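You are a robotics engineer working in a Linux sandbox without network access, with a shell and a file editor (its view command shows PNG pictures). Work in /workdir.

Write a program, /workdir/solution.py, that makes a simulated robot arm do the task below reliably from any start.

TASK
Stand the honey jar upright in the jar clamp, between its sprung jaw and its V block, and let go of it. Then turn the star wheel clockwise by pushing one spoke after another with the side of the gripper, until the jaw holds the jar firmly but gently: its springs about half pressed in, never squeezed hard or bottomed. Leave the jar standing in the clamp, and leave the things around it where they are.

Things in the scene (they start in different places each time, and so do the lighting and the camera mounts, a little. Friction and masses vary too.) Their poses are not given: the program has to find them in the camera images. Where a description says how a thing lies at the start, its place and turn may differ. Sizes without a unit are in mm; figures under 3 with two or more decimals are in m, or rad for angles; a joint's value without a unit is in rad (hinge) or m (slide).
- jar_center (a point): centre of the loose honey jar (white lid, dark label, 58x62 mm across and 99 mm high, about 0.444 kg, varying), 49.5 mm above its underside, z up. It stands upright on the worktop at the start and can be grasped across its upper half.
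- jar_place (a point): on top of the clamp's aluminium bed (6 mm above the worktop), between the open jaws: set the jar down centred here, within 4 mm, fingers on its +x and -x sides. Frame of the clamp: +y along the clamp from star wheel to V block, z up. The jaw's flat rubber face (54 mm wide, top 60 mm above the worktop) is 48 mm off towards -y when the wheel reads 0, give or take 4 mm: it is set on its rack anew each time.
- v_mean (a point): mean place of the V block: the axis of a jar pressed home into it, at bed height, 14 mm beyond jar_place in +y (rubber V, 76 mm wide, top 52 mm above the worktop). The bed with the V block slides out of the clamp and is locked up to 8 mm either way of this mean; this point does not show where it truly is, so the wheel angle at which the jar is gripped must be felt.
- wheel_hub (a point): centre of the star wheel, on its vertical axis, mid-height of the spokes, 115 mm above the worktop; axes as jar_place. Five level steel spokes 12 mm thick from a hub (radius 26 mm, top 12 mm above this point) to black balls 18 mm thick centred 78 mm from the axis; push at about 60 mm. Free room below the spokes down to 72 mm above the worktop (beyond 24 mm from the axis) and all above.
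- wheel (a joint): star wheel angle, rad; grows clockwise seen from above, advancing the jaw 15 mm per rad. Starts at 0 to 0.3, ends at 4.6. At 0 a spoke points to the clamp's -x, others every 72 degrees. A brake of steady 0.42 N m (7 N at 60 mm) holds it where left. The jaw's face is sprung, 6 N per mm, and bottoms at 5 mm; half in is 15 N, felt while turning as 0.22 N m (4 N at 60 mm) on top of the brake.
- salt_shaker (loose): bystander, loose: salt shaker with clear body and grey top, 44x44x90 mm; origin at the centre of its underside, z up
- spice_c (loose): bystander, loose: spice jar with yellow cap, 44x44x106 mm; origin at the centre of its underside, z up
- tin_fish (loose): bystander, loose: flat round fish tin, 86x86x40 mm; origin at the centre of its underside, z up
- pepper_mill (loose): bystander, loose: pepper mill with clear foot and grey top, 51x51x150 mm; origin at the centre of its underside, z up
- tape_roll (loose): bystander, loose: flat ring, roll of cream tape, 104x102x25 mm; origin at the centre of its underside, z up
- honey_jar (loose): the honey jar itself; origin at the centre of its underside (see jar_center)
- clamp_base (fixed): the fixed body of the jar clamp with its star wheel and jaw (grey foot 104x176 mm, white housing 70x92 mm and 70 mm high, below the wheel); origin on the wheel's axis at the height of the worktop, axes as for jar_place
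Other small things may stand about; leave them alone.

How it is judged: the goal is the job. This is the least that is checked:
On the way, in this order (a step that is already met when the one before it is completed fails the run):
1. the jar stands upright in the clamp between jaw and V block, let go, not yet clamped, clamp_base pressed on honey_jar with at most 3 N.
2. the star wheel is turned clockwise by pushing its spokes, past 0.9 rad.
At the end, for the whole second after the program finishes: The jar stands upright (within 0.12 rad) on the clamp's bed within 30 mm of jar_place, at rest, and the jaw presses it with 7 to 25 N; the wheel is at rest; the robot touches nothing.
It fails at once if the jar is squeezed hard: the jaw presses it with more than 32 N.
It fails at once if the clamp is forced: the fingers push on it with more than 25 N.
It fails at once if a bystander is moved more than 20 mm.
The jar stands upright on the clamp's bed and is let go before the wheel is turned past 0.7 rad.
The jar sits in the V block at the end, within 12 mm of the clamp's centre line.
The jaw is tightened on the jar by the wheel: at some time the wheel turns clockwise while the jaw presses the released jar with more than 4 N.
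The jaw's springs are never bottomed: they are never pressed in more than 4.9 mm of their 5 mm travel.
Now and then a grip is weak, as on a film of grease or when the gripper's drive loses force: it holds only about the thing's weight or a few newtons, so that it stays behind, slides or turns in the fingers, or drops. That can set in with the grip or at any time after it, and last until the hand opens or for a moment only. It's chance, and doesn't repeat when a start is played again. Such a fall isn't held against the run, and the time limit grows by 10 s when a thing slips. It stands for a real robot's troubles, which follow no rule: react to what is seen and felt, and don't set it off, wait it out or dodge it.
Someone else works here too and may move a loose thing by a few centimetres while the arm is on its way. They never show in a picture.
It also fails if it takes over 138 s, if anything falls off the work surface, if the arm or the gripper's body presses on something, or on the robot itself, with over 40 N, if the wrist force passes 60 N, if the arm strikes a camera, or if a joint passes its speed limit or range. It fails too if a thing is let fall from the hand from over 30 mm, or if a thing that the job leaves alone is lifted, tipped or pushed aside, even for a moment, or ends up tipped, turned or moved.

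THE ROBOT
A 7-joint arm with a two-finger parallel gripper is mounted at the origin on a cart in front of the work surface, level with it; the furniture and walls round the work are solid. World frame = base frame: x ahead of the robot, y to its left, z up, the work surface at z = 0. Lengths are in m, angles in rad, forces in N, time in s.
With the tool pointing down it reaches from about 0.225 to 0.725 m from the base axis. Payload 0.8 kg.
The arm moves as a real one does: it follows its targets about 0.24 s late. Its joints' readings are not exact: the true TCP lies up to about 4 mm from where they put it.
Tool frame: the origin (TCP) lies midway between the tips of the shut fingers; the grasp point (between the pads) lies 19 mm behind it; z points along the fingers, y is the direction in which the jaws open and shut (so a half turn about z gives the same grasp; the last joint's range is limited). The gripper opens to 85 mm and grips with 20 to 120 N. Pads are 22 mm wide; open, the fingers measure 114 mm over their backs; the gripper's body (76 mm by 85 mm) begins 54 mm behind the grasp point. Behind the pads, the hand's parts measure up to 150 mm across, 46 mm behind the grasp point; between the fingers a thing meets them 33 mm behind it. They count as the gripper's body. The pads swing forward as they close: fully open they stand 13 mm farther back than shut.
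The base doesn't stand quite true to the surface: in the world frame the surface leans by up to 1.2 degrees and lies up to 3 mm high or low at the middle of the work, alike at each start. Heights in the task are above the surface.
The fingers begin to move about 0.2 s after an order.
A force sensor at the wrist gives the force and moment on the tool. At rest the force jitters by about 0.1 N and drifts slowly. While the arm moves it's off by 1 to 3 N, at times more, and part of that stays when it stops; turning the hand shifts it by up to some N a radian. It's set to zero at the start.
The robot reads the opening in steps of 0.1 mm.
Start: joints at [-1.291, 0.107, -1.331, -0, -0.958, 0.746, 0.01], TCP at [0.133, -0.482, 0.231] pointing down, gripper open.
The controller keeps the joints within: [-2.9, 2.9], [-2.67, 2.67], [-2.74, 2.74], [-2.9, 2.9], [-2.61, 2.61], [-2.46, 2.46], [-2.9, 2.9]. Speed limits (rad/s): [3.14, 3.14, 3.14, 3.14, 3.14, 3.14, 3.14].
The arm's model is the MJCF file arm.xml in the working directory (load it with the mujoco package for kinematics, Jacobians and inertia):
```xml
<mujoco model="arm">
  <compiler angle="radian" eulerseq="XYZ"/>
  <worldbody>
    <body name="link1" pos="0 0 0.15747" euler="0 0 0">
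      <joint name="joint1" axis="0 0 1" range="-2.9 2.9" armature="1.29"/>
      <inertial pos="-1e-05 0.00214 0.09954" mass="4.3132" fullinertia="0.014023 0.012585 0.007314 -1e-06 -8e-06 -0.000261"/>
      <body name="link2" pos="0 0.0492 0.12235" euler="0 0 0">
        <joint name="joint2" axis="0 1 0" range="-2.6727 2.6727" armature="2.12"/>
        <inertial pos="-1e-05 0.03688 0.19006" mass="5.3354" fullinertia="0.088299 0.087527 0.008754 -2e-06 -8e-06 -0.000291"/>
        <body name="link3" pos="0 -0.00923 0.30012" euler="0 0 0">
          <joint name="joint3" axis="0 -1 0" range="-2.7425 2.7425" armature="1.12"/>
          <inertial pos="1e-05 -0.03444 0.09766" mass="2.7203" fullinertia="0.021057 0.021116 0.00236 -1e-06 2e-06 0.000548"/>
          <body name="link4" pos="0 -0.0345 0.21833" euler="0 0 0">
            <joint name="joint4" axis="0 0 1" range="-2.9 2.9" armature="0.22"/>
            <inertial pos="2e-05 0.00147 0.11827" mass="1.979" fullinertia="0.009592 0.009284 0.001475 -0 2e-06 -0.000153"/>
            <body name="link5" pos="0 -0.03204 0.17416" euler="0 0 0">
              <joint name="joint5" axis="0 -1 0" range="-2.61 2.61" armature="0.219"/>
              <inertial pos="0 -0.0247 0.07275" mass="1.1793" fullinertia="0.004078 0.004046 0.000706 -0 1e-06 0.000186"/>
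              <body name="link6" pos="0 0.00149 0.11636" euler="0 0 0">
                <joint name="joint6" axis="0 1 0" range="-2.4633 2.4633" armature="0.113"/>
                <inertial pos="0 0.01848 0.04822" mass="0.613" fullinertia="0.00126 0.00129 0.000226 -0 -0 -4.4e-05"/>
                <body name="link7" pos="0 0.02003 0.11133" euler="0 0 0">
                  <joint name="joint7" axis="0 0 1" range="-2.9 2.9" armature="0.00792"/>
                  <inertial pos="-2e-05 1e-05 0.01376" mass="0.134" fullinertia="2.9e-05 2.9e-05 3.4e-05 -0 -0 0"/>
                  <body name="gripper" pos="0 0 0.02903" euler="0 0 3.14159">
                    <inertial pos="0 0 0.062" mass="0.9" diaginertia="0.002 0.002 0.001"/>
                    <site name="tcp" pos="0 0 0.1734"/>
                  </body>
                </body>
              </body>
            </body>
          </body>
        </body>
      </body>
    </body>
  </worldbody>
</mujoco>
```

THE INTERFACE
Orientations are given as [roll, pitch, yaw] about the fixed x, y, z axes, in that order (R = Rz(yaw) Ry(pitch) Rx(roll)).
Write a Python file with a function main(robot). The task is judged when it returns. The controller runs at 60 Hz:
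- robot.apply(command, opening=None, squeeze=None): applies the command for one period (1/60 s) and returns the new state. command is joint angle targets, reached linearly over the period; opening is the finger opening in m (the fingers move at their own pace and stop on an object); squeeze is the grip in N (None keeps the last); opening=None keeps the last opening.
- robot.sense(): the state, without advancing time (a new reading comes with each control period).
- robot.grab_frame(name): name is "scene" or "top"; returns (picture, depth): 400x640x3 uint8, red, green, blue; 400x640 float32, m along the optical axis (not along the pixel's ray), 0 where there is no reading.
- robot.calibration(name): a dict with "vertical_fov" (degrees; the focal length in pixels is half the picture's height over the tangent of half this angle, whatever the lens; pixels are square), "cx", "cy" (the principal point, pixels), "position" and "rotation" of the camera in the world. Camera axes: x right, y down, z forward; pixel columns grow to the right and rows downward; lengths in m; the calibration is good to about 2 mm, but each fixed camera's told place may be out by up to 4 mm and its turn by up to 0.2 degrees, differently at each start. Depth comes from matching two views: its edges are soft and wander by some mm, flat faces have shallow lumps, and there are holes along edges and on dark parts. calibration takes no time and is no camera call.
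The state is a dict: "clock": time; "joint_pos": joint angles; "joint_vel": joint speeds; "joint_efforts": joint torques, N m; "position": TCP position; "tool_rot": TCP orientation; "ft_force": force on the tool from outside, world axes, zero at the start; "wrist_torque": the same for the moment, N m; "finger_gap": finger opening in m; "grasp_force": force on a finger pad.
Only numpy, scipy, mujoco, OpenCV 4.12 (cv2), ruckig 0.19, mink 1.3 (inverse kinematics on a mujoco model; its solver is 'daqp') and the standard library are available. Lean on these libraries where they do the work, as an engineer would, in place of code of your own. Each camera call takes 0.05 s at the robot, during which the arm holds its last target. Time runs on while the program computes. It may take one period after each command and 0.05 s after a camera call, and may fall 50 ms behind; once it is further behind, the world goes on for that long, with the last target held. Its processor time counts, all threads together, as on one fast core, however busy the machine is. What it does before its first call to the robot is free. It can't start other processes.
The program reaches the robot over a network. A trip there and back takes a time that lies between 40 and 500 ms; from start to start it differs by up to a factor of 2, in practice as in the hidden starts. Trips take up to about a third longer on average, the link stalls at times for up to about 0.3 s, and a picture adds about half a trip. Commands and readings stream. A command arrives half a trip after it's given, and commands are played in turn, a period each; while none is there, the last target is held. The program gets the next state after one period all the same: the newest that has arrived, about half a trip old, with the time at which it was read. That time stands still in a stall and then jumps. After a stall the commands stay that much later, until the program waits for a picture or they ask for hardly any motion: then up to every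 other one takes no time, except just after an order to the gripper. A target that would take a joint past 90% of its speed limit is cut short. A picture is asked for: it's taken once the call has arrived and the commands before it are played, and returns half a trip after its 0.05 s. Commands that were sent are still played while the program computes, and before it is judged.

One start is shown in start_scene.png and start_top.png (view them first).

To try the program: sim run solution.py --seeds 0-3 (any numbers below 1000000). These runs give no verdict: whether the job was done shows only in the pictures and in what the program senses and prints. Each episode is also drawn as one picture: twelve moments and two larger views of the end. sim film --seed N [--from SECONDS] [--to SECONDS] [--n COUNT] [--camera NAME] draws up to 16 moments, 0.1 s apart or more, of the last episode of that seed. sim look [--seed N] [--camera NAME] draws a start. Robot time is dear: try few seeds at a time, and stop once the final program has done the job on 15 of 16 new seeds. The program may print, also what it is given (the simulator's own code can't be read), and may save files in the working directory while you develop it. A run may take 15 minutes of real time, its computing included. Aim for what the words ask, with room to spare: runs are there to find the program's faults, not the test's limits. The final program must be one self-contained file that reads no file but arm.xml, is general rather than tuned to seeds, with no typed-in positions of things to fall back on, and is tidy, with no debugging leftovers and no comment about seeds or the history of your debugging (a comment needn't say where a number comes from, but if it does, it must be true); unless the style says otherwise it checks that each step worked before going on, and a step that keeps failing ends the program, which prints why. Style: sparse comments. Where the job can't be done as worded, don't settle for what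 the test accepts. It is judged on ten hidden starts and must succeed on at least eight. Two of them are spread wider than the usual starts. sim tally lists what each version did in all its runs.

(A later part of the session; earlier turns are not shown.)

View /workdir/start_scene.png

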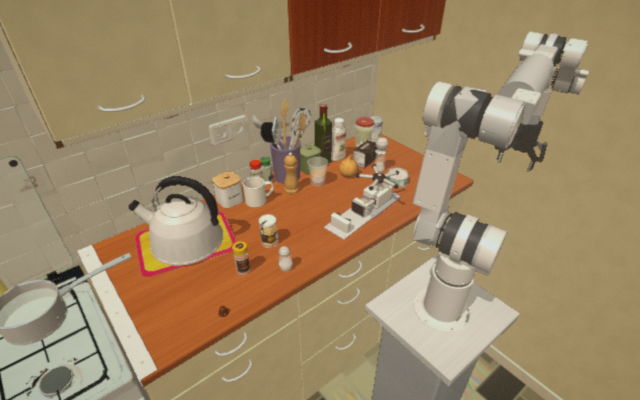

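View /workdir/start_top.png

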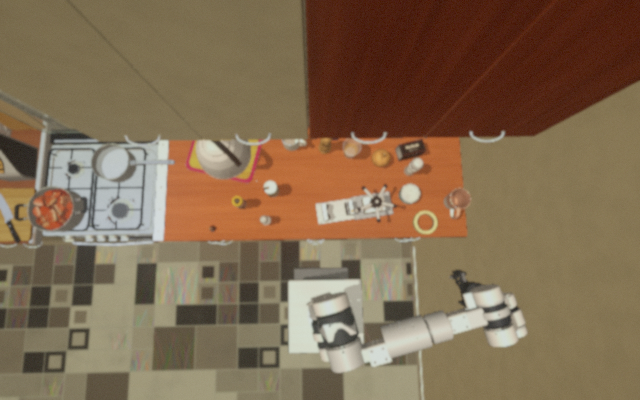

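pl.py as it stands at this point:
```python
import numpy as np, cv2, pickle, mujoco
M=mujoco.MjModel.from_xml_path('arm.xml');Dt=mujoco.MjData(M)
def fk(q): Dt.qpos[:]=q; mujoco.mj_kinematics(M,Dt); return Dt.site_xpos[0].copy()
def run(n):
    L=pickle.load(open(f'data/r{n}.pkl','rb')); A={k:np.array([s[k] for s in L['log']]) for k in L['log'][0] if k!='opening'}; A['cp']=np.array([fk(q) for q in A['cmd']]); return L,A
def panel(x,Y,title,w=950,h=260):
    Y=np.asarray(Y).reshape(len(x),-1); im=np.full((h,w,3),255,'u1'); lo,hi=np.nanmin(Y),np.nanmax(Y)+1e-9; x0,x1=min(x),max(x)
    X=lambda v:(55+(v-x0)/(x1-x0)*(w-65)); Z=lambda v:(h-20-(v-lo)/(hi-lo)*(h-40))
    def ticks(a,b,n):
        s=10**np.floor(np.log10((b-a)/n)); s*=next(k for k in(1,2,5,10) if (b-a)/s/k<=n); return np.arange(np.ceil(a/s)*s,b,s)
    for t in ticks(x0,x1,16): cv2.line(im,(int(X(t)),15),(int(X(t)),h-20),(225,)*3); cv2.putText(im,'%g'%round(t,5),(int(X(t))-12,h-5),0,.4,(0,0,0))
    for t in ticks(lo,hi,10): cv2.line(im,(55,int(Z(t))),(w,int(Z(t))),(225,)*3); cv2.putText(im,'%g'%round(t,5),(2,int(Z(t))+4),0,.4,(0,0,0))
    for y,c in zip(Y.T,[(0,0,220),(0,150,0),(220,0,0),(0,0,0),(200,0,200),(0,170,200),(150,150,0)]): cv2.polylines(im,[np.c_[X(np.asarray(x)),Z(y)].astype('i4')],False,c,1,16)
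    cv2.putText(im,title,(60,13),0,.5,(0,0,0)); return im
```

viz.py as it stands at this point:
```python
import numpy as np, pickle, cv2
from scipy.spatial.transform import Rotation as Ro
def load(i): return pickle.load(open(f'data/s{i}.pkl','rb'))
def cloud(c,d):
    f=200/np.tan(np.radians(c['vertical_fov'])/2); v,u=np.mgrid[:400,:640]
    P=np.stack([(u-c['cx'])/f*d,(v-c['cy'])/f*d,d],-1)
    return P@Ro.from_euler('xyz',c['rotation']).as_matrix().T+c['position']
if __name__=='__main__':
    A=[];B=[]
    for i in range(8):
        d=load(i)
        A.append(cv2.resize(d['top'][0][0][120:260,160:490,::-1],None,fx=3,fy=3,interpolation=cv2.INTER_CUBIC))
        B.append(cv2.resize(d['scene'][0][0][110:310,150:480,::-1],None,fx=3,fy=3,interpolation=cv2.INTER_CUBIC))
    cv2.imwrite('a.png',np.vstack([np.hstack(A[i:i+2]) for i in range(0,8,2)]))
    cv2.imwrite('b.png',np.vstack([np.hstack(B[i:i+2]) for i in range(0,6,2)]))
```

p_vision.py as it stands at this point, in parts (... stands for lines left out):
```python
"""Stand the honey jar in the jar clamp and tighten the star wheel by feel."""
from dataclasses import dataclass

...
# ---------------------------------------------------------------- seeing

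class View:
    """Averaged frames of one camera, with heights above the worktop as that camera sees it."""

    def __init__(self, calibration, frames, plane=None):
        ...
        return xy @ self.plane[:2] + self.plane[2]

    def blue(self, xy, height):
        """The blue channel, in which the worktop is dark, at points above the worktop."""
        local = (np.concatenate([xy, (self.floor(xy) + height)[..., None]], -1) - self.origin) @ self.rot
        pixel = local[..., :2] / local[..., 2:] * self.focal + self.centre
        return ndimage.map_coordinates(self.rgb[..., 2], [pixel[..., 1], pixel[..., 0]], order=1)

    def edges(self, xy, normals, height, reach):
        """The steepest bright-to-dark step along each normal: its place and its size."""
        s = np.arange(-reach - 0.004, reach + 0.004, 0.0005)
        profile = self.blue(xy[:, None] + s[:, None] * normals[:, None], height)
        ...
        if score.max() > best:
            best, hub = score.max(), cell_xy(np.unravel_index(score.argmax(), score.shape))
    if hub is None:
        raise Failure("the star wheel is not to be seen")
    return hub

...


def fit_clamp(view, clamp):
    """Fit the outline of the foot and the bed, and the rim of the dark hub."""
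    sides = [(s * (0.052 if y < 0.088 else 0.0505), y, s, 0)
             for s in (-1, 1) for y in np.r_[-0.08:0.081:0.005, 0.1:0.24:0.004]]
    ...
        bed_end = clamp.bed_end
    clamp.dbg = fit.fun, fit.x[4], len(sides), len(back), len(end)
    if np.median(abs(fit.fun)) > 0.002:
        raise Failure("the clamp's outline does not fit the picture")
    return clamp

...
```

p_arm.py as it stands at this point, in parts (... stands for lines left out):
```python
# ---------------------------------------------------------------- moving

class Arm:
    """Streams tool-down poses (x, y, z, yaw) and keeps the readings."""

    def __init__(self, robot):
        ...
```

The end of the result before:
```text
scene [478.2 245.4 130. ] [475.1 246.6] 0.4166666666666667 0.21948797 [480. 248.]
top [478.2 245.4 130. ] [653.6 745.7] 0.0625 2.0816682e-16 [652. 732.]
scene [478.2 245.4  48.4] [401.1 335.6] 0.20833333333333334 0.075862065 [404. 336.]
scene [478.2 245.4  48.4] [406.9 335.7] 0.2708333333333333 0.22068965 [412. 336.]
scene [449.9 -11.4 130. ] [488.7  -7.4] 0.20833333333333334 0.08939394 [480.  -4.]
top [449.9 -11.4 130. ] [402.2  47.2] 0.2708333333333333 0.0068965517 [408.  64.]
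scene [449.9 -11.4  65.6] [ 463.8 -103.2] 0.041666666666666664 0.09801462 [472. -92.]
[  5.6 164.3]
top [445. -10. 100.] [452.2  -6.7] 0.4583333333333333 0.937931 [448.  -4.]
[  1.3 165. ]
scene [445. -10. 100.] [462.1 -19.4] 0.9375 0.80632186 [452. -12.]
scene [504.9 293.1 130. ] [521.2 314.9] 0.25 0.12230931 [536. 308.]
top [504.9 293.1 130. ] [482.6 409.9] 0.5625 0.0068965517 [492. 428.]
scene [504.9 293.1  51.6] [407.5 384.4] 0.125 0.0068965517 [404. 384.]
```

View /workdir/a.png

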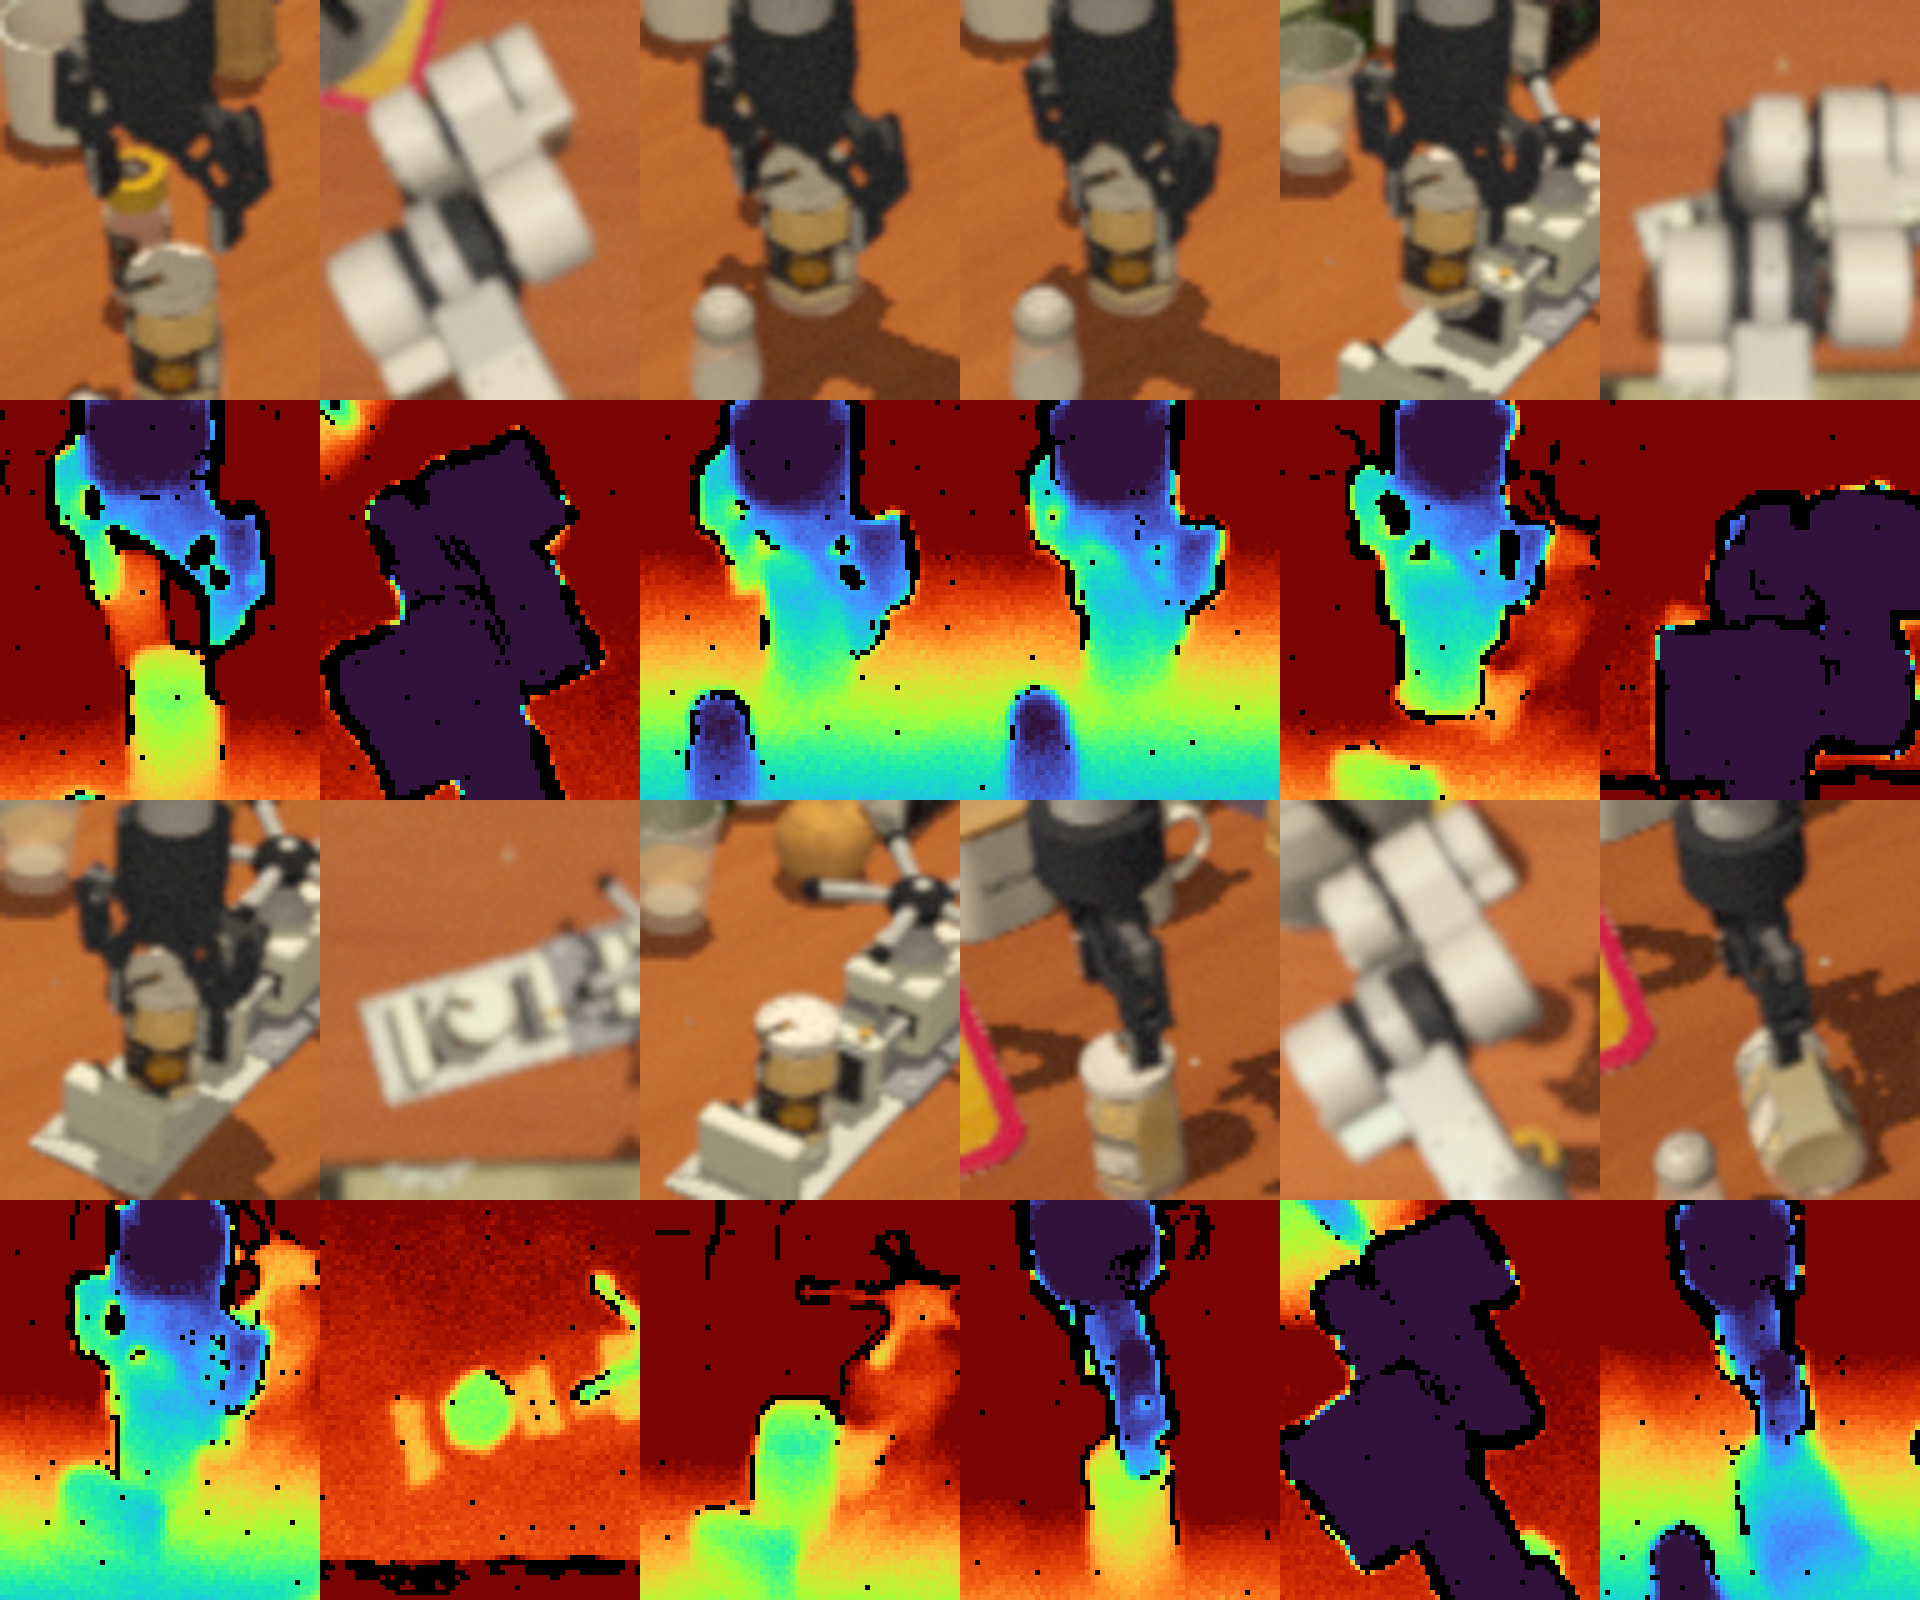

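```bash
cd /workdir; cat > t4.py <<'E'
from pl import *
L,A=run(1449); t=A['clock']; print(A['position'][np.searchsorted(t,5.9)])
for a,b,c in((39.5,42,(43,45)),(57.5,59.5,(60.8,62.5))):
    z=(t>a)&(t<b); m=(t>c[0])&(t<c[1]); F=A['ft_force'][m].mean(0)-A['ft_force'][z].mean(0); Mo=A['wrist_torque'][m].mean(0)-A['wrist_torque'][z].mean(0); print(F,Mo,Mo[0]/F[1],-Mo[1]/F[0])
    i=np.argmax((t>a)&(A['grasp_force']>.1)); print(np.linalg.norm(A['position'][i]-A['position'][z][0]))
E
python t4.py
cat > solution.py <<'E'
"""Stand the honey jar in the jar clamp and tighten the star wheel by feel."""
from dataclasses import dataclass

import cv2
import mink
import mujoco
import numpy as np
from ruckig import InputParameter, Ruckig, Synchronization, Trajectory
from scipy import ndimage
from scipy.optimize import least_squares
from scipy.spatial.transform import Rotation

DT = 1 / 60
CELL, GRID_SHAPE, GRID_CORNER = 0.004, (226, 451), np.array([0, -0.9])

JAR_HEIGHT, LID_RADIUS = 0.099, 0.0295
JAR_PLACE = np.array([0, 0.164])  # in the clamp's frame, from the wheel's axis
BED_TOP, MEAN_BED_END, JAW_TOP = 0.006, 0.262, 0.060
SPOKE_Z, SPOKE_PITCH = 0.115, 2 * np.pi / 5
JAW_LEAD = 0.015
BRAKE, HALF_PRESSED = 0.42, 0.225

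OPEN, GRIP_OPENING, SQUEEZE = 0.085, 0.045, 60
GRIP_Z = 0.058  # TCP above the jar's underside
SLIDE_ROOM = 0.032  # how far the jar can slide down and still be held
TRAVEL_Z, PUSH_Z = 0.145, 0.100
PUSH_LEVER = 0.175  # from the wrist sensor down to the spoke


class Failure(Exception):
    pass


class Retry(Exception):
    pass


def unit(angle):
    return np.stack([np.cos(angle), np.sin(angle)], -1)


def axes(yaw):
    return unit(yaw + np.array([0, np.pi / 2]))


def bearing(v):
    return np.arctan2(v[..., 1], v[..., 0])


def wrap(angle, period=2 * np.pi):
    return (angle + period / 2) % period - period / 2


def norm(v):
    return np.linalg.norm(v, axis=-1)


# ---------------------------------------------------------------- seeing

def cells(xy):
    index = np.clip(np.round((xy - GRID_CORNER) / CELL).astype(int), 0, np.array(GRID_SHAPE) - 1)
    return index[..., 0], index[..., 1]


def peak_xy(grid):
    return GRID_CORNER + CELL * np.array(np.unravel_index(grid.argmax(), grid.shape))


def kernel_xy(radius):
    n = round(radius / CELL)
    return np.moveaxis(np.mgrid[-n:n + 1, -n:n + 1], 0, -1) * CELL


def disc(radius):
    return (norm(kernel_xy(radius)) <= radius).astype(np.uint8)


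def fit_plane(points):
    points = points[abs(points[:, 2]) < 0.025]
    for _ in range(6):
        design = np.c_[points[:, :2], np.ones(len(points))]
        plane = np.linalg.lstsq(design, points[:, 2], rcond=None)[0]
        error = points[:, 2] - design @ plane
        points = points[abs(error) < 2.3 * error.std()]
    return plane


class View:
    """Averaged frames of one camera, with heights above the worktop as that camera sees it."""

    def __init__(self, calibration, frames, plane=None):
        self.focal = 200 / np.tan(np.radians(calibration["vertical_fov"]) / 2)
        self.centre = np.array([calibration["cx"], calibration["cy"]])
        self.origin = np.asarray(calibration["position"])
        self.rot = Rotation.from_euler("xyz", calibration["rotation"]).as_matrix()
        self.rgb = np.mean([f[0] for f in frames], 0, dtype=np.float32)
        depths = np.array([f[1] for f in frames])
        self.depth = depths.sum(0) / np.maximum((depths > 0).sum(0), 1)
        v, u = np.nonzero(self.depth)
        rays = np.c_[(np.c_[u, v] - self.centre) / self.focal, np.ones(len(u))]
        points = (rays * self.depth[v, u, None]) @ self.rot.T + self.origin
        near = (points[:, 0] > 0.2) & (norm(points[:, :2]) < 0.85) & (abs(points[:, 2] - 0.17) < 0.2)
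        points, self.pixels = points[near], (v[near], u[near])
        colour = self.rgb[self.pixels]
        self.pale = colour[:, 2] > 0.62 * colour[:, 0]
        self.plane = fit_plane(points) if plane is None else plane
        self.xy = points[:, :2]
        self.height = points[:, 2] - self.floor(self.xy)

    def floor(self, xy):
        return xy @ self.plane[:2] + self.plane[2]

    def blue(self, xy, height):
        """The blue channel, in which the worktop is dark, at points above the worktop."""
        local = (np.concatenate([xy, (self.floor(xy) + height)[..., None]], -1) - self.origin) @ self.rot
        pixel = local[..., :2] / local[..., 2:] * self.focal + self.centre
        return ndimage.map_coordinates(self.rgb[..., 2], [pixel[..., 1], pixel[..., 0]], order=1)

    def edges(self, xy, normals, height, reach):
        """The steepest bright-to-dark step along each normal: its place and its size."""
        s = np.arange(-reach - 0.004, reach + 0.004, 0.0005)
        shades = self.blue(xy[:, None] + s[:, None] * normals[:, None], height)
        fall = -ndimage.gaussian_filter1d(shades, 4, order=1, mode="nearest")[:, 8:-8]
        return xy + s[8 + fall.argmax(1), None] * normals, fall.max(1)

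    def grid(self, values):
        """Map from above of the largest of the points' values."""
        grid = np.zeros(GRID_SHAPE, np.float32)
        np.maximum.at(grid, cells(self.xy), np.float32(values))
        return cv2.morphologyEx(grid, cv2.MORPH_CLOSE, np.ones((3, 3)))

    def mask(self, chosen):
        mask = np.zeros(self.depth.shape, bool)
        mask[self.pixels] = chosen
        return mask


@dataclass
class Clamp:
    hub: np.ndarray
    yaw: float
    bed_end: float = MEAN_BED_END

    def world(self, local):
        return self.hub + local @ axes(self.yaw)

    def local(self, xy):
        return (xy - self.hub) @ axes(self.yaw).T


def find_star(view):
    grid = view.grid(abs(view.height - SPOKE_Z) < 0.022)
    k = kernel_xy(0.088)
    r = norm(k)
    scores = []
    for angle in np.arange(12) * SPOKE_PITCH / 12:
        star = (r < 0.086) & ((r < 0.026) | (r * abs(wrap(bearing(k) - angle, SPOKE_PITCH)) < 0.007))
        gaps = (r < 0.086) & ~star
        scores.append(cv2.filter2D(grid, -1, star / star.sum() - gaps / gaps.sum()))
    if np.max(scores) < 0.4:
        raise Retry("the star wheel is not to be seen")
    return peak_xy(np.max(scores, 0))


def find_clamp(view):
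    hub = find_star(view)
    pale = view.xy[view.pale & (view.height < 0.07) & (norm(view.xy - hub) < 0.26)]

    def bed_cover(yaw):
        x, y = Clamp(hub, yaw).local(pale).T
        return np.sum((abs(x) < 0.05) & (y > 0.06) & (y < 0.245))

    return fit_clamp(view, Clamp(hub, max(np.radians(np.arange(-180, 180, 2)), key=bed_cover)))


def fit_clamp(view, clamp):
    """Fit the outline of the foot and the bed, and the rim of the dark hub."""
    sides = [(s * (0.052 if y < 0.088 else 0.0505), y, s, 0)
             for s in (-1, 1) for y in np.r_[-0.08:0.081:0.005, 0.1:0.24:0.004]]
    back = [(x, -0.088, 0, -1) for x in np.r_[-0.044:0.045:0.004]]
    rim = unit(np.linspace(0, 2 * np.pi, 30, endpoint=False))
    for reach in (0.015, 0.010, 0.006, 0.004):
        end = [(x, clamp.bed_end, 0, 1) for x in np.r_[-0.04:0.041:0.004]]
        spots, normals = np.hsplit(np.array(sides + back + end), 2)
        outline, _ = view.edges(clamp.world(spots), normals @ axes(clamp.yaw), 0.005, reach)
        ring, _ = view.edges(clamp.hub + 0.023 * rim, -rim, SPOKE_Z + 0.007, min(reach, 0.008))

        def misfit(p):
            across = ((Clamp(p[:2], p[2]).local(outline) - spots) * normals).sum(1)
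            return np.r_[across - (normals[:, 1] > 0) * p[3], norm(ring - p[:2]) - p[4]]

        fit = least_squares(misfit, [*clamp.hub, clamp.yaw, 0, 0.023], loss="cauchy", f_scale=reach / 4)
        clamp = Clamp(fit.x[:2], fit.x[2], clamp.bed_end + fit.x[3])
    if np.median(abs(fit.fun)) > 0.0025:
        raise Retry("the clamp's outline does not fit the picture")
    return clamp


def find_wheel_angle(view, clamp):
    """The angle, within its starting range, that best explains the bright rods and their black balls."""
    trials = np.arange(-0.1, 0.4, 0.004)
    along = unit(clamp.yaw + np.pi - trials[:, None] + SPOKE_PITCH * np.arange(5))
    rods = [view.blue(clamp.hub + r * along, SPOKE_Z) for r in (0.045, 0.052, 0.06)]
    balls = [view.blue(clamp.hub + 0.078 * along + 0.004 * d, SPOKE_Z) for d in unit(np.arange(6) * np.pi / 3)]
    return trials[(np.mean(rods, 0) - np.mean(balls, 0)).sum(1).argmax()]


def find_jar(view, near=None):
    """Rough axis of the upright jar: a white disc at lid height with nothing as high round it."""
    lid = view.pale & (abs(view.height - JAR_HEIGHT - 0.001) < 0.014)
    if near is not None:
        lid &= norm(view.xy - near) < 0.07
    r = norm(kernel_xy(0.044))
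    inside, around = r < 0.027, (r > 0.035) & (r < 0.044)
    score = (cv2.filter2D(view.grid(lid) - view.grid(abs(view.height - 0.128) < 0.008), -1, inside / inside.sum())
             - cv2.filter2D(view.grid(abs(view.height - 0.11) < 0.024), -1, around / around.sum()))
    if score.max() < 0.5:
        raise Retry("no upright jar is to be seen")
    return peak_xy(score)


def fit_lid(view, xy, base):
    """Centre of the lid's rim near xy, and whether the rim showed clearly."""
    rim = unit(np.linspace(0, 2 * np.pi, 48, endpoint=False))
    centre = xy
    for reach in (0.010, 0.005, 0.004):
        seen, size = view.edges(centre + LID_RADIUS * rim, rim, base + JAR_HEIGHT - 0.003, reach)
        fit = least_squares(lambda c: norm(seen - c) - LID_RADIUS, centre, loss="cauchy", f_scale=reach / 4)
        centre = fit.x
    clear = np.mean((abs(fit.fun) < 0.002) & (size > 1.5)) > 0.55
    return (centre if clear else xy), clear


def something_moved(before, now, centre):
    """Whether a thing near centre has come or gone, leaving out the hand above it."""
    def things(view):
        return view.mask((norm(view.xy - centre) < 0.16) & (view.height > 0.02) & (view.height < 0.108))

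    hand = ndimage.binary_dilation(now.mask(now.height > 0.116), iterations=4)
    change = np.where((before.depth > 0) & (now.depth > 0) & ~hand, now.depth - before.depth, 0)
    moved = (things(before) & (change > 0.012)) | (things(now) & (change < -0.012))
    return ndimage.binary_opening(moved, np.ones((2, 2))).sum() > 30


# ---------------------------------------------------------------- planning

def grasp_turn(view, jar, yaw):
    """The least turn from yaw that leaves the open fingers room beside the jar."""
    distance = norm(view.xy - jar)
    others = (distance > 0.041) & (distance < 0.14) & (view.height > GRIP_Z - 0.01)
    half_span = np.interp(view.height[others] - GRIP_Z, [0.013, 0.045, 0.06], [0.057, 0.066, 0.075])
    half_width = np.where(view.height[others] - GRIP_Z < 0.06, 0.015, 0.04)

    def room(turn):
        x, y = abs((view.xy[others] - jar) @ axes(yaw + turn).T).T
        return np.hypot(np.maximum(x - half_width, 0), np.maximum(y - half_span, 0)).min(initial=0.018)

    turn = max(np.radians(np.arange(-90, 91, 5)), key=lambda t: room(t) - 0.006 * abs(t))
    if room(turn) < 0.003:
        raise Retry("there is no room for the fingers beside the jar")
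    return turn


def carry_route(view, start, goal):
    """A curve over bare worktop where there is one, and the height of what it has to clear."""
    heights = cv2.medianBlur(view.grid(view.height), 3)
    below, beside = cv2.dilate(heights, disc(0.028)), cv2.dilate(heights, disc(0.048))
    worktop = cv2.erode(cv2.dilate(view.grid(np.ones(len(view.xy))), disc(0.02)), disc(0.06))
    ways = unit(np.arange(16) * np.pi / 8)
    handles = np.concatenate([r * ways for r in (0.05, 0.11, 0.18)])
    t = np.linspace(0, 1, 60)[:, None]
    curves = ((1 - t) ** 3 * start + 3 * (1 - t) ** 2 * t * (start + handles)[:, None, None]
              + 3 * (1 - t) * t ** 2 * (goal + handles)[None, :, None] + t ** 3 * goal).reshape(-1, len(t), 2)
    at = cells(curves[:, 1:])
    towards_wall = curves[:, 1:, 0] > max(start[0], goal[0]) + 0.03
    toll = 1 + 5 * (below[at] > 0.025) + 10 * (worktop[at] == 0) + 10 * towards_wall
    tallest = np.maximum(beside[at].max(1) - 0.004, JAW_TOP)
    best = np.argmin((norm(np.diff(curves, axis=1)) * toll).sum(1) + 5 * tallest)
    return curves[best], tallest[best]


def profile(start, goal, speed, accel):
    n = len(start)
    task, path = InputParameter(n), Trajectory(n)
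    task.current_position, task.target_position = np.round(start, 6).tolist(), np.round(goal, 6).tolist()
    task.max_velocity, task.max_acceleration, task.max_jerk = speed, accel, [8 * a for a in accel]
    task.synchronization = Synchronization.Phase
    Ruckig(n).calculate(task, path)
    for t in np.arange(DT, path.duration + DT, DT):
        yield np.array(path.at_time(min(t, path.duration))[0])


# ---------------------------------------------------------------- moving

class Arm:
    """Streams tool-down poses (x, y, z, yaw) and keeps the readings."""

    def __init__(self, robot):
        model = mujoco.MjModel.from_xml_path("arm.xml")
        self.config = mink.Configuration(model)
        self.reach = mink.FrameTask("tcp", "site", position_cost=1.0, orientation_cost=0.5)
        # A low, flat wrist stays under the wall cupboards.
        self.posture = mink.PostureTask(model, cost=np.array([0, 0, 0, 0.01, 0, 0.01, 0]), gain=0.02)
        self.posture.set_target(np.array([0, 0, 0, 0, 0, 1.05, 0]))
        self.limits = [mink.ConfigurationLimit(model, min_distance_from_limits=0.05)]
        self.robot = robot
        self.state = robot.sense()
        self.readings = [self.state]
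        self.fresh = True
        self.config.update(self.state["joint_pos"])
        self.pose = np.r_[self.state["position"], self.state["tool_rot"][2]]
        self.zero_force, self.zero_moment = np.zeros(3), np.zeros(3)

    def step(self, pose=None, opening=None):
        if pose is not None:
            self.pose = np.array(pose)
        turn = mink.SO3.from_rpy_radians(np.pi, 0, self.pose[3])
        self.reach.set_target(mink.SE3.from_rotation_and_translation(turn, self.pose[:3]))
        speed = mink.solve_ik(self.config, [self.reach, self.posture], DT, "daqp", damping=1e-6, limits=self.limits)
        self.config.integrate_inplace(speed / max(1, abs(speed).max() / 2.4), DT)
        self.state = self.robot.apply(self.config.q, opening, None if opening is None else SQUEEZE)
        self.fresh = self.state["clock"] > self.readings[-1]["clock"]
        if self.fresh:
            self.readings.append(self.state)

    def wait(self, seconds, until=lambda: False):
        end = self.state["clock"] + seconds
        while self.state["clock"] < end and not until():
            self.step()
        return until()

    def settle(self):
        self.wait(0.7)
        self.wait(1.0, lambda: norm(self.state["position"] - self.mean("position", 8)) < 0.0001)

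    def tare(self):
        self.settle()
        self.zero_force, self.zero_moment = self.mean("ft_force", 8), self.mean("wrist_torque", 8)

    def set_fingers(self, opening):
        self.step(opening=opening)
        if not self.wait(3.0, lambda: abs(self.state["finger_gap"] - opening) < 0.003):
            raise Failure("the fingers do not move as told")

    def move(self, target, speed=0.3):
        for pose in profile(self.pose, target, [speed] * 3 + [1.2], [0.8] * 3 + [3.0]):
            self.step(pose)

    def move_z(self, z, speed=0.15):
        self.move([*self.pose[:2], z, self.pose[3]], speed)

    def lower(self, z, speed, limit):
        """Go down to z; on feeling more than limit, go back to the height where it was felt and return True."""
        while self.pose[2] > z:
            self.step([*self.pose[:2], max(z, self.pose[2] - speed * DT * self.fresh), self.pose[3]])
            if self.force()[2] > limit:
                self.move_z(self.state["position"][2])
                return True
        return False

    def mean(self, key, count):
        return np.mean([s[key] for s in self.readings[-count:]], 0)

    def force(self, count=3):
        return self.mean("ft_force", count) - self.zero_force

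    def side_force(self, count=4):
        """Level force near the fingertips, from the wrist's moment, which is far steadier than its force."""
        moment = self.mean("wrist_torque", count) - self.zero_moment
        return np.array([-moment[1], moment[0]]) / PUSH_LEVER

    def say(self, text):
        print(f"{self.state['clock']:6.1f} s  {text}")


class Wheel:
    """Turns the star wheel with the side of the shut fingers, on the side that faces the robot."""

    FINGERS = np.array([0.051, 0.014])  # TCP along and behind the spoke that is pushed
    EDGE = np.array([-0.011, 0.007])  # the finger's pushing edge, in axes turned by the hand's yaw
    SKEW = 0.15  # makes that edge, not the inner one, meet the spoke
    RUN_UP = 0.25
    STIFFNESS = 1.15  # N m per rad of the hand's travel: jaw springs and arm in series
    FAST, SLOW = 0.3, 0.13

    def __init__(self, arm, clamp, floor, angle):
        self.arm, self.hub, self.floor, self.angle = arm, clamp.hub, floor, angle
        self.middle = np.pi + bearing(self.hub)
        self.spoke = self.middle + 0.3 + wrap(clamp.yaw + np.pi - angle - self.middle - 0.3, SPOKE_PITCH)
        self.free_until = 1.4 + np.clip(clamp.bed_end - MEAN_BED_END, -0.008, 0.008) / JAW_LEAD
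        self.aim = self.spoke
        self.free_torques = []

    def pose(self, spoke, height=PUSH_Z):
        return [*(self.hub + self.FINGERS @ axes(spoke)), self.floor + height, spoke - np.pi - self.SKEW]

    def contact(self):
        return self.arm.state["position"][:2] + self.EDGE @ axes(self.arm.state["tool_rot"][2]) - self.hub

    def feel(self, count=4):
        """Follow the wheel's angle and return the torque on top of the brake's."""
        (x, y), (fx, fy) = self.contact(), self.arm.side_force(count)
        torque = x * fy - y * fx
        turned = wrap(self.spoke - np.arctan2(y, x) + 0.006 / np.hypot(x, y))
        if torque > 0.7 * BRAKE and turned > 0:
            self.spoke -= turned
            self.angle += turned
            if self.angle < 0.85:
                self.free_torques.append(torque)
        return torque - (np.median(self.free_torques) if len(self.free_torques) > 50 else BRAKE)

    def enter(self):
        self.aim = self.spoke + self.RUN_UP
        self.arm.move(self.pose(self.aim, TRAVEL_Z))
        self.arm.tare()
        blocked = self.arm.lower(self.floor + PUSH_Z, 0.04, 4.0)
        free_force = self.arm.zero_force
        self.arm.tare()
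        if blocked or norm(self.arm.zero_force - free_force) > 4.0:
            self.arm.move_z(self.floor + TRAVEL_Z)
            raise Retry("the fingers do not go down between the spokes")

    def leave(self):
        self.arm.move(self.pose(self.aim + 0.3), 0.05)
        self.arm.move_z(self.floor + TRAVEL_Z)

    def push(self):
        """One stroke; True if it ended because the wheel got stiffer."""
        rate = 0.0
        while (extra := self.feel()) < (0.2 if self.angle < self.free_until - 0.2 else 0.1):
            if self.aim < self.middle - (1.0 if extra > 0.06 else 0.7):
                self.arm.settle()
                return self.feel(10) > 0.08
            fast = self.angle + max(self.spoke - self.aim, 0) < self.free_until
            rate += np.clip((self.FAST if fast else self.SLOW) - rate, -DT, DT)
            self.aim -= rate * DT * self.arm.fresh
            self.arm.step(self.pose(self.aim))
        self.arm.settle()
        return True

    def trim(self):
        """Nudge on until the springs are half in; False if the stroke runs out first."""
        while (lack := HALF_PRESSED - self.feel(10)) > 0.02:
            if self.aim < self.middle - 1.25:
                return False
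            for (self.aim,) in profile([self.aim], [self.aim - min(lack / self.STIFFNESS, 0.12)], [self.SLOW], [1.0]):
                self.arm.step(self.pose(self.aim))
            self.arm.settle()
        return True

    def tighten(self):
        for _ in range(5):
            start = self.angle
            attempt(self.arm, self.enter, 2)
            tight = self.push() and self.trim()
            extra = self.feel(10)
            self.leave()
            self.arm.say(f"wheel at {self.angle:.2f} rad, jaw pressing with about {extra / JAW_LEAD:.0f} N")
            if tight and self.angle < 1.0:
                raise Failure("the wheel jams before the jaw can have gripped the jar")
            if tight:
                return
            if self.angle < start + 0.1:
                raise Failure("the stroke did not turn the wheel")
            if self.angle > 3.6:
                break
            self.spoke += SPOKE_PITCH
        raise Failure("the jaw never closed on the jar")


# ---------------------------------------------------------------- the job

def attempt(arm, action, tries):
    for _ in range(tries):
        try:
            return action()
        except Retry as trouble:
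            reason = str(trouble)
            arm.say(reason)
    raise Failure(f"after {tries} tries, {reason}")


class Job:
    """Places are kept as the top camera sees them; self.bias takes them to where the arm finds them."""

    def __init__(self, robot):
        self.robot, self.arm = robot, Arm(robot)
        self.lookout = bearing(self.arm.pose[:2]) + 0.4
        self.planes = {}
        attempt(self.arm, self.first_look, 3)

    def look(self, name, count=1):
        frames = [self.robot.grab_frame(name) for _ in range(count)]
        view = View(self.robot.calibration(name), frames, self.planes.get(name))
        self.planes[name] = view.plane
        self.arm.step()
        return view

    def floor(self, xy):
        return (self.top.floor(xy) + self.scene.floor(xy)) / 2

    def first_look(self):
        self.top, self.scene = self.look("top", 2), self.look("scene")
        self.clamp = find_clamp(self.top)
        self.scene_clamp = fit_clamp(self.scene, self.clamp)
        self.bias = (self.scene_clamp.world(JAR_PLACE / 2) - self.clamp.world(JAR_PLACE / 2)) / 2
        self.wheel_angle = find_wheel_angle(self.top, self.clamp)
        self.locate_jar()

    def look_again(self):
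        self.rise()
        self.arm.step(opening=OPEN)
        yaw = np.clip(self.arm.pose[3], self.lookout - 2.4, self.lookout + 2.4)
        self.arm.move([*(0.38 * unit(self.lookout)), 0.2, yaw], 0.4)
        self.top, self.scene = self.look("top"), self.look("scene")
        self.locate_jar()

    def locate_jar(self):
        rough = find_jar(self.top)
        x, y = self.clamp.local(rough)
        self.jar_base = BED_TOP if abs(x) < 0.06 and 0 < y < self.clamp.bed_end else 0.0
        self.jar, clear = fit_lid(self.top, rough, self.jar_base)
        if self.jar_base or not clear:
            shift = self.scene_clamp.world(JAR_PLACE) - self.clamp.world(JAR_PLACE)
            self.jar = fit_lid(self.scene, rough + shift, self.jar_base)[0] - shift

    def jar_in_clamp(self):
        """The upright jar's offset from jar_place, in the clamp's frame."""
        view = self.look("scene")
        xy, _ = fit_lid(view, find_jar(view, self.scene_clamp.world(JAR_PLACE)), BED_TOP)
        return self.scene_clamp.local(xy) - JAR_PLACE

    def rise(self):
        self.arm.move_z(max(self.arm.pose[2], self.floor(self.arm.pose[:2]) + TRAVEL_Z))

    def check_held(self):
        if self.arm.state["finger_gap"] < GRIP_OPENING + 0.004:
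            raise Retry("the jar is not in the fingers")

    def reach_jar(self, yaw):
        arm, level = self.arm, self.floor(self.jar) + self.jar_base
        arm.move([*(self.jar + self.bias), level + TRAVEL_Z, yaw])
        arm.move_z(level + JAR_HEIGHT + 0.014)
        arm.tare()
        if something_moved(self.scene, self.look("scene"), self.jar):
            raise Retry("the jar or a thing near it has been moved")
        if arm.lower(level + JAR_HEIGHT - 0.028, 0.022, 3.0) or arm.lower(level + GRIP_Z, 0.03, 3.0):
            raise Retry("the fingers met something on the way down")

    def grip_jar(self):
        """Close slowly; the pad that touches first shows how far off the cameras are."""
        arm = self.arm
        arm.tare()
        across = axes(arm.pose[3])[1]
        first = both = side = None
        for opening in np.r_[OPEN:GRIP_OPENING:-0.025 * DT, [GRIP_OPENING] * 60]:
            arm.step(opening=opening)
            push, gap = arm.side_force(2) @ across, arm.state["finger_gap"]
            if both is None and arm.state["grasp_force"] > 4:
                both = gap
            if both is None and first is None and abs(push) > 0.3:
                first, side = gap, np.sign(push)
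            if opening == GRIP_OPENING and arm.mean("grasp_force", 6) > 0.8 * SQUEEZE:
                break
        self.check_held()
        if arm.state["finger_gap"] > 0.068 or arm.state["grasp_force"] < 0.4 * SQUEEZE:
            arm.set_fingers(OPEN)
            raise Retry("the grip is poor")
        if first is not None and both is not None:
            self.bias = self.bias + side * min((first - both) / 2, 0.008) * across

    def carry_jar(self, route, tallest, yaw):
        arm = self.arm
        z = self.floor(route[-1]) + tallest + SLIDE_ROOM + GRIP_Z
        arm.move_z(z, 0.12)
        arm.wait(0.5)
        self.check_held()
        run = np.r_[0, np.cumsum(norm(np.diff(route, axis=0)))]
        poses = np.c_[route + self.bias, np.tile([z, yaw], (len(route), 1))]
        poses += (arm.pose - poses[0]) * (1 - run / run[-1])[:, None]
        speed = min(0.15, run[-1] / (abs(yaw - arm.pose[3]) + 0.01))
        for (s,) in profile([0.0], [run[-1]], [speed], [0.4]):
            arm.step([np.interp(s, run, column) for column in poses.T])
        arm.tare()
        self.check_held()

    def set_jar_down(self):
        arm = self.arm
        standing = self.floor(arm.pose[:2]) + BED_TOP + GRIP_Z
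        above = arm.pose.copy()
        for shift in (0, -0.005, 0.005):
            arm.move(above + [*(shift * axes(self.clamp.yaw)[1]), 0, 0])
            landed = (arm.lower(standing + JAW_TOP, 0.04, 2.5) or arm.lower(standing + 0.004, 0.012, 2.0)
                      or arm.lower(standing - 0.012, 0.004, 2.0))
            self.check_held()
            if not landed:
                raise Failure("the jar does not meet the bed")
            if arm.pose[2] < standing + SLIDE_ROOM + 0.006:
                arm.wait(0.2)
                for opening in np.arange(GRIP_OPENING, 0.07, 0.05 * DT):
                    arm.step(opening=opening)
                arm.set_fingers(OPEN)
                return self.rise()
            arm.move_z(above[2])
        raise Failure("the jar does not go down between the jaw and the V block")

    def load_jar(self):
        if self.jar is None:
            attempt(self.arm, self.look_again, 2)
        try:
            place = self.clamp.world(JAR_PLACE)
            turn = grasp_turn(self.top, self.jar, self.clamp.yaw + np.pi / 2)
            # Of the two like yaws, the one that keeps the last joint nearer its middle.
            neutral = (bearing(place) + bearing(self.jar) - turn) / 2
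            yaw = neutral + wrap(self.clamp.yaw + np.pi / 2 - neutral, np.pi)
            route, tallest = carry_route(self.top, self.jar, place)
            self.reach_jar(yaw + turn)
            self.grip_jar()
            self.carry_jar(route, tallest, yaw)
            self.set_jar_down()
        finally:
            self.jar = None
        # Stand back over the wheel, so that the lid is neither hidden nor shaded.
        aside = self.clamp.world(np.array([-0.05, -0.03])) + self.bias
        self.arm.step(opening=0.0)
        self.arm.move([*aside, self.floor(aside) + TRAVEL_Z, bearing(aside) + 0.4])
        x, y = attempt(self.arm, self.jar_in_clamp, 2)
        self.arm.say(f"jar set down {x * 1000:.1f}, {y * 1000:.1f} mm from its place")
        if np.hypot(x, y) > (0.004 if self.arm.state["clock"] < 52 else 0.009):
            raise Retry("the jar stands too far from its place")

    def run(self):
        attempt(self.arm, self.load_jar, 5)
        self.arm.set_fingers(0.0)
        clamp = Clamp(self.clamp.hub + self.bias, self.clamp.yaw, self.clamp.bed_end)
        Wheel(self.arm, clamp, self.floor(clamp.hub), self.wheel_angle).tighten()
        x, y = attempt(self.arm, self.jar_in_clamp, 2)
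        if abs(x) > 0.012 or not 0 < y < 0.03:
            raise Failure("the jar does not sit in the V block")
        self.arm.say(f"done: jar clamped {x * 1000:.1f}, {y * 1000:.1f} mm from its place")


def main(robot):
    cv2.setNumThreads(1)
    try:
        Job(robot).run()
    except Failure as failure:
        print(f"stopped: {failure}")
E
cat > t5.py <<'E'
from solution import *
import solution as S_, pl
from viz import load
ims=[]
for i in range(8):
    d=load(i); T=View(d['cal']['top'],d['top'][:2]); S=View(d['cal']['scene'],d['scene'][:1]); c=find_clamp(T); cs=fit_clamp(S,c); j,ok=fit_lid(T,find_jar(T),0)
    tu=grasp_turn(T,j,c.yaw+np.pi/2); r,h=carry_route(T,j,c.world(JAR_PLACE)); print(i,c,cs.hub-c.hub,ok,find_wheel_angle(T,c),tu,h,something_moved(S,View(d['cal']['scene'],d['scene'][1:2]),j))
    im=cv2.applyColorMap((T.grid(T.height+.01)*1700).clip(0,255).astype('u1'),cv2.COLORMAP_TURBO); im[cells(r)]=255; im[cells(j+np.linspace(-.057,.057,40)[:,None]*unit(c.yaw+tu))]=(255,0,255)
    ims.append(cv2.resize(im[170:70:-1,340:140:-1],None,fx=4,fy=4,interpolation=0))
cv2.imwrite('a.png',np.vstack([np.hstack(ims[i:i+2]) for i in range(0,8,2)]))
for n,j in((7532,[.478,.245]),(1449,[.505,.293])):
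    L,A=pl.run(n); print(something_moved(*[View(L['cal']['scene'],[L['frames'][k][2]]) for k in(2,3)],j))
E
python t5.py
```

View /workdir/a.png

```text
[0.5058415  0.29277935 0.1903987 ]
[ 7.06525398 -5.50109968 -5.57193623] [-1.15546263 -1.17501399 -0.04731605] 0.21004211857459237 0.1663088110731872
0.010971380646876392
[ 7.06575809 -5.79005297 -5.80680705] [-1.15556656 -1.16136909 -0.04468559] 0.1995778899991066 0.16436581513896734
0.009471475160527291
0 Clamp(hub=array([ 0.46399484, -0.13277874]), yaw=np.float64(-0.2991196009732022), bed_end=np.float64(0.26721058419282345)) [-0.00913631 -0.00056323] True 0.20800000000000027 0.0 0.097518645 False
1 Clamp(hub=array([ 0.48924383, -0.16637736]), yaw=np.float64(0.2668279395844174), bed_end=np.float64(0.26004067297623457)) [ 0.00718407 -0.00615827] True 0.18000000000000024 0.0 0.099194854 False
2 Clamp(hub=array([ 0.48979515, -0.24640104]), yaw=np.float64(-0.2526986123954446), bed_end=np.float64(0.26268121615401535)) [-0.00220662 -0.00221499] True 0.2360000000000003 0.0 0.09578525 False
3 Clamp(hub=array([ 0.5120417 , -0.11523146]), yaw=np.float64(0.04444903830249468), bed_end=np.float64(0.2593092282217227)) [0.00595715 0.00200984] True 0.2400000000000003 0.0 0.09849652 False
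4 Clamp(hub=array([ 0.49111652, -0.10142279]), yaw=np.float64(-0.26348681083623676), bed_end=np.float64(0.25878146804488117)) [ 0.00648086 -0.00127708] True 0.05200000000000013 0.0 0.09744471 False
5 Clamp(hub=array([ 0.47232557, -0.05760693]), yaw=np.float64(-0.13661620934931532), bed_end=np.float64(0.2587687738808373)) [ 0.00652712 -0.00115852] True 0.1320000000000002 0.0 0.09929293 False
6 Clamp(hub=array([ 0.48666493, -0.09756657]), yaw=np.float64(-0.07890420978797412), bed_end=np.float64(0.26215476250670544)) [0.0026742  0.00180356] True 0.2480000000000003 0.0 0.09848512 False
7 Clamp(hub=array([ 0.50863049, -0.0311651 ]), yaw=np.float64(-0.16831706151163622), bed_end=np.float64(0.2669676055103903)) [-0.00185606 -0.00302261] True 0.03200000000000011 0.0 0.09814229 False
False
True
```

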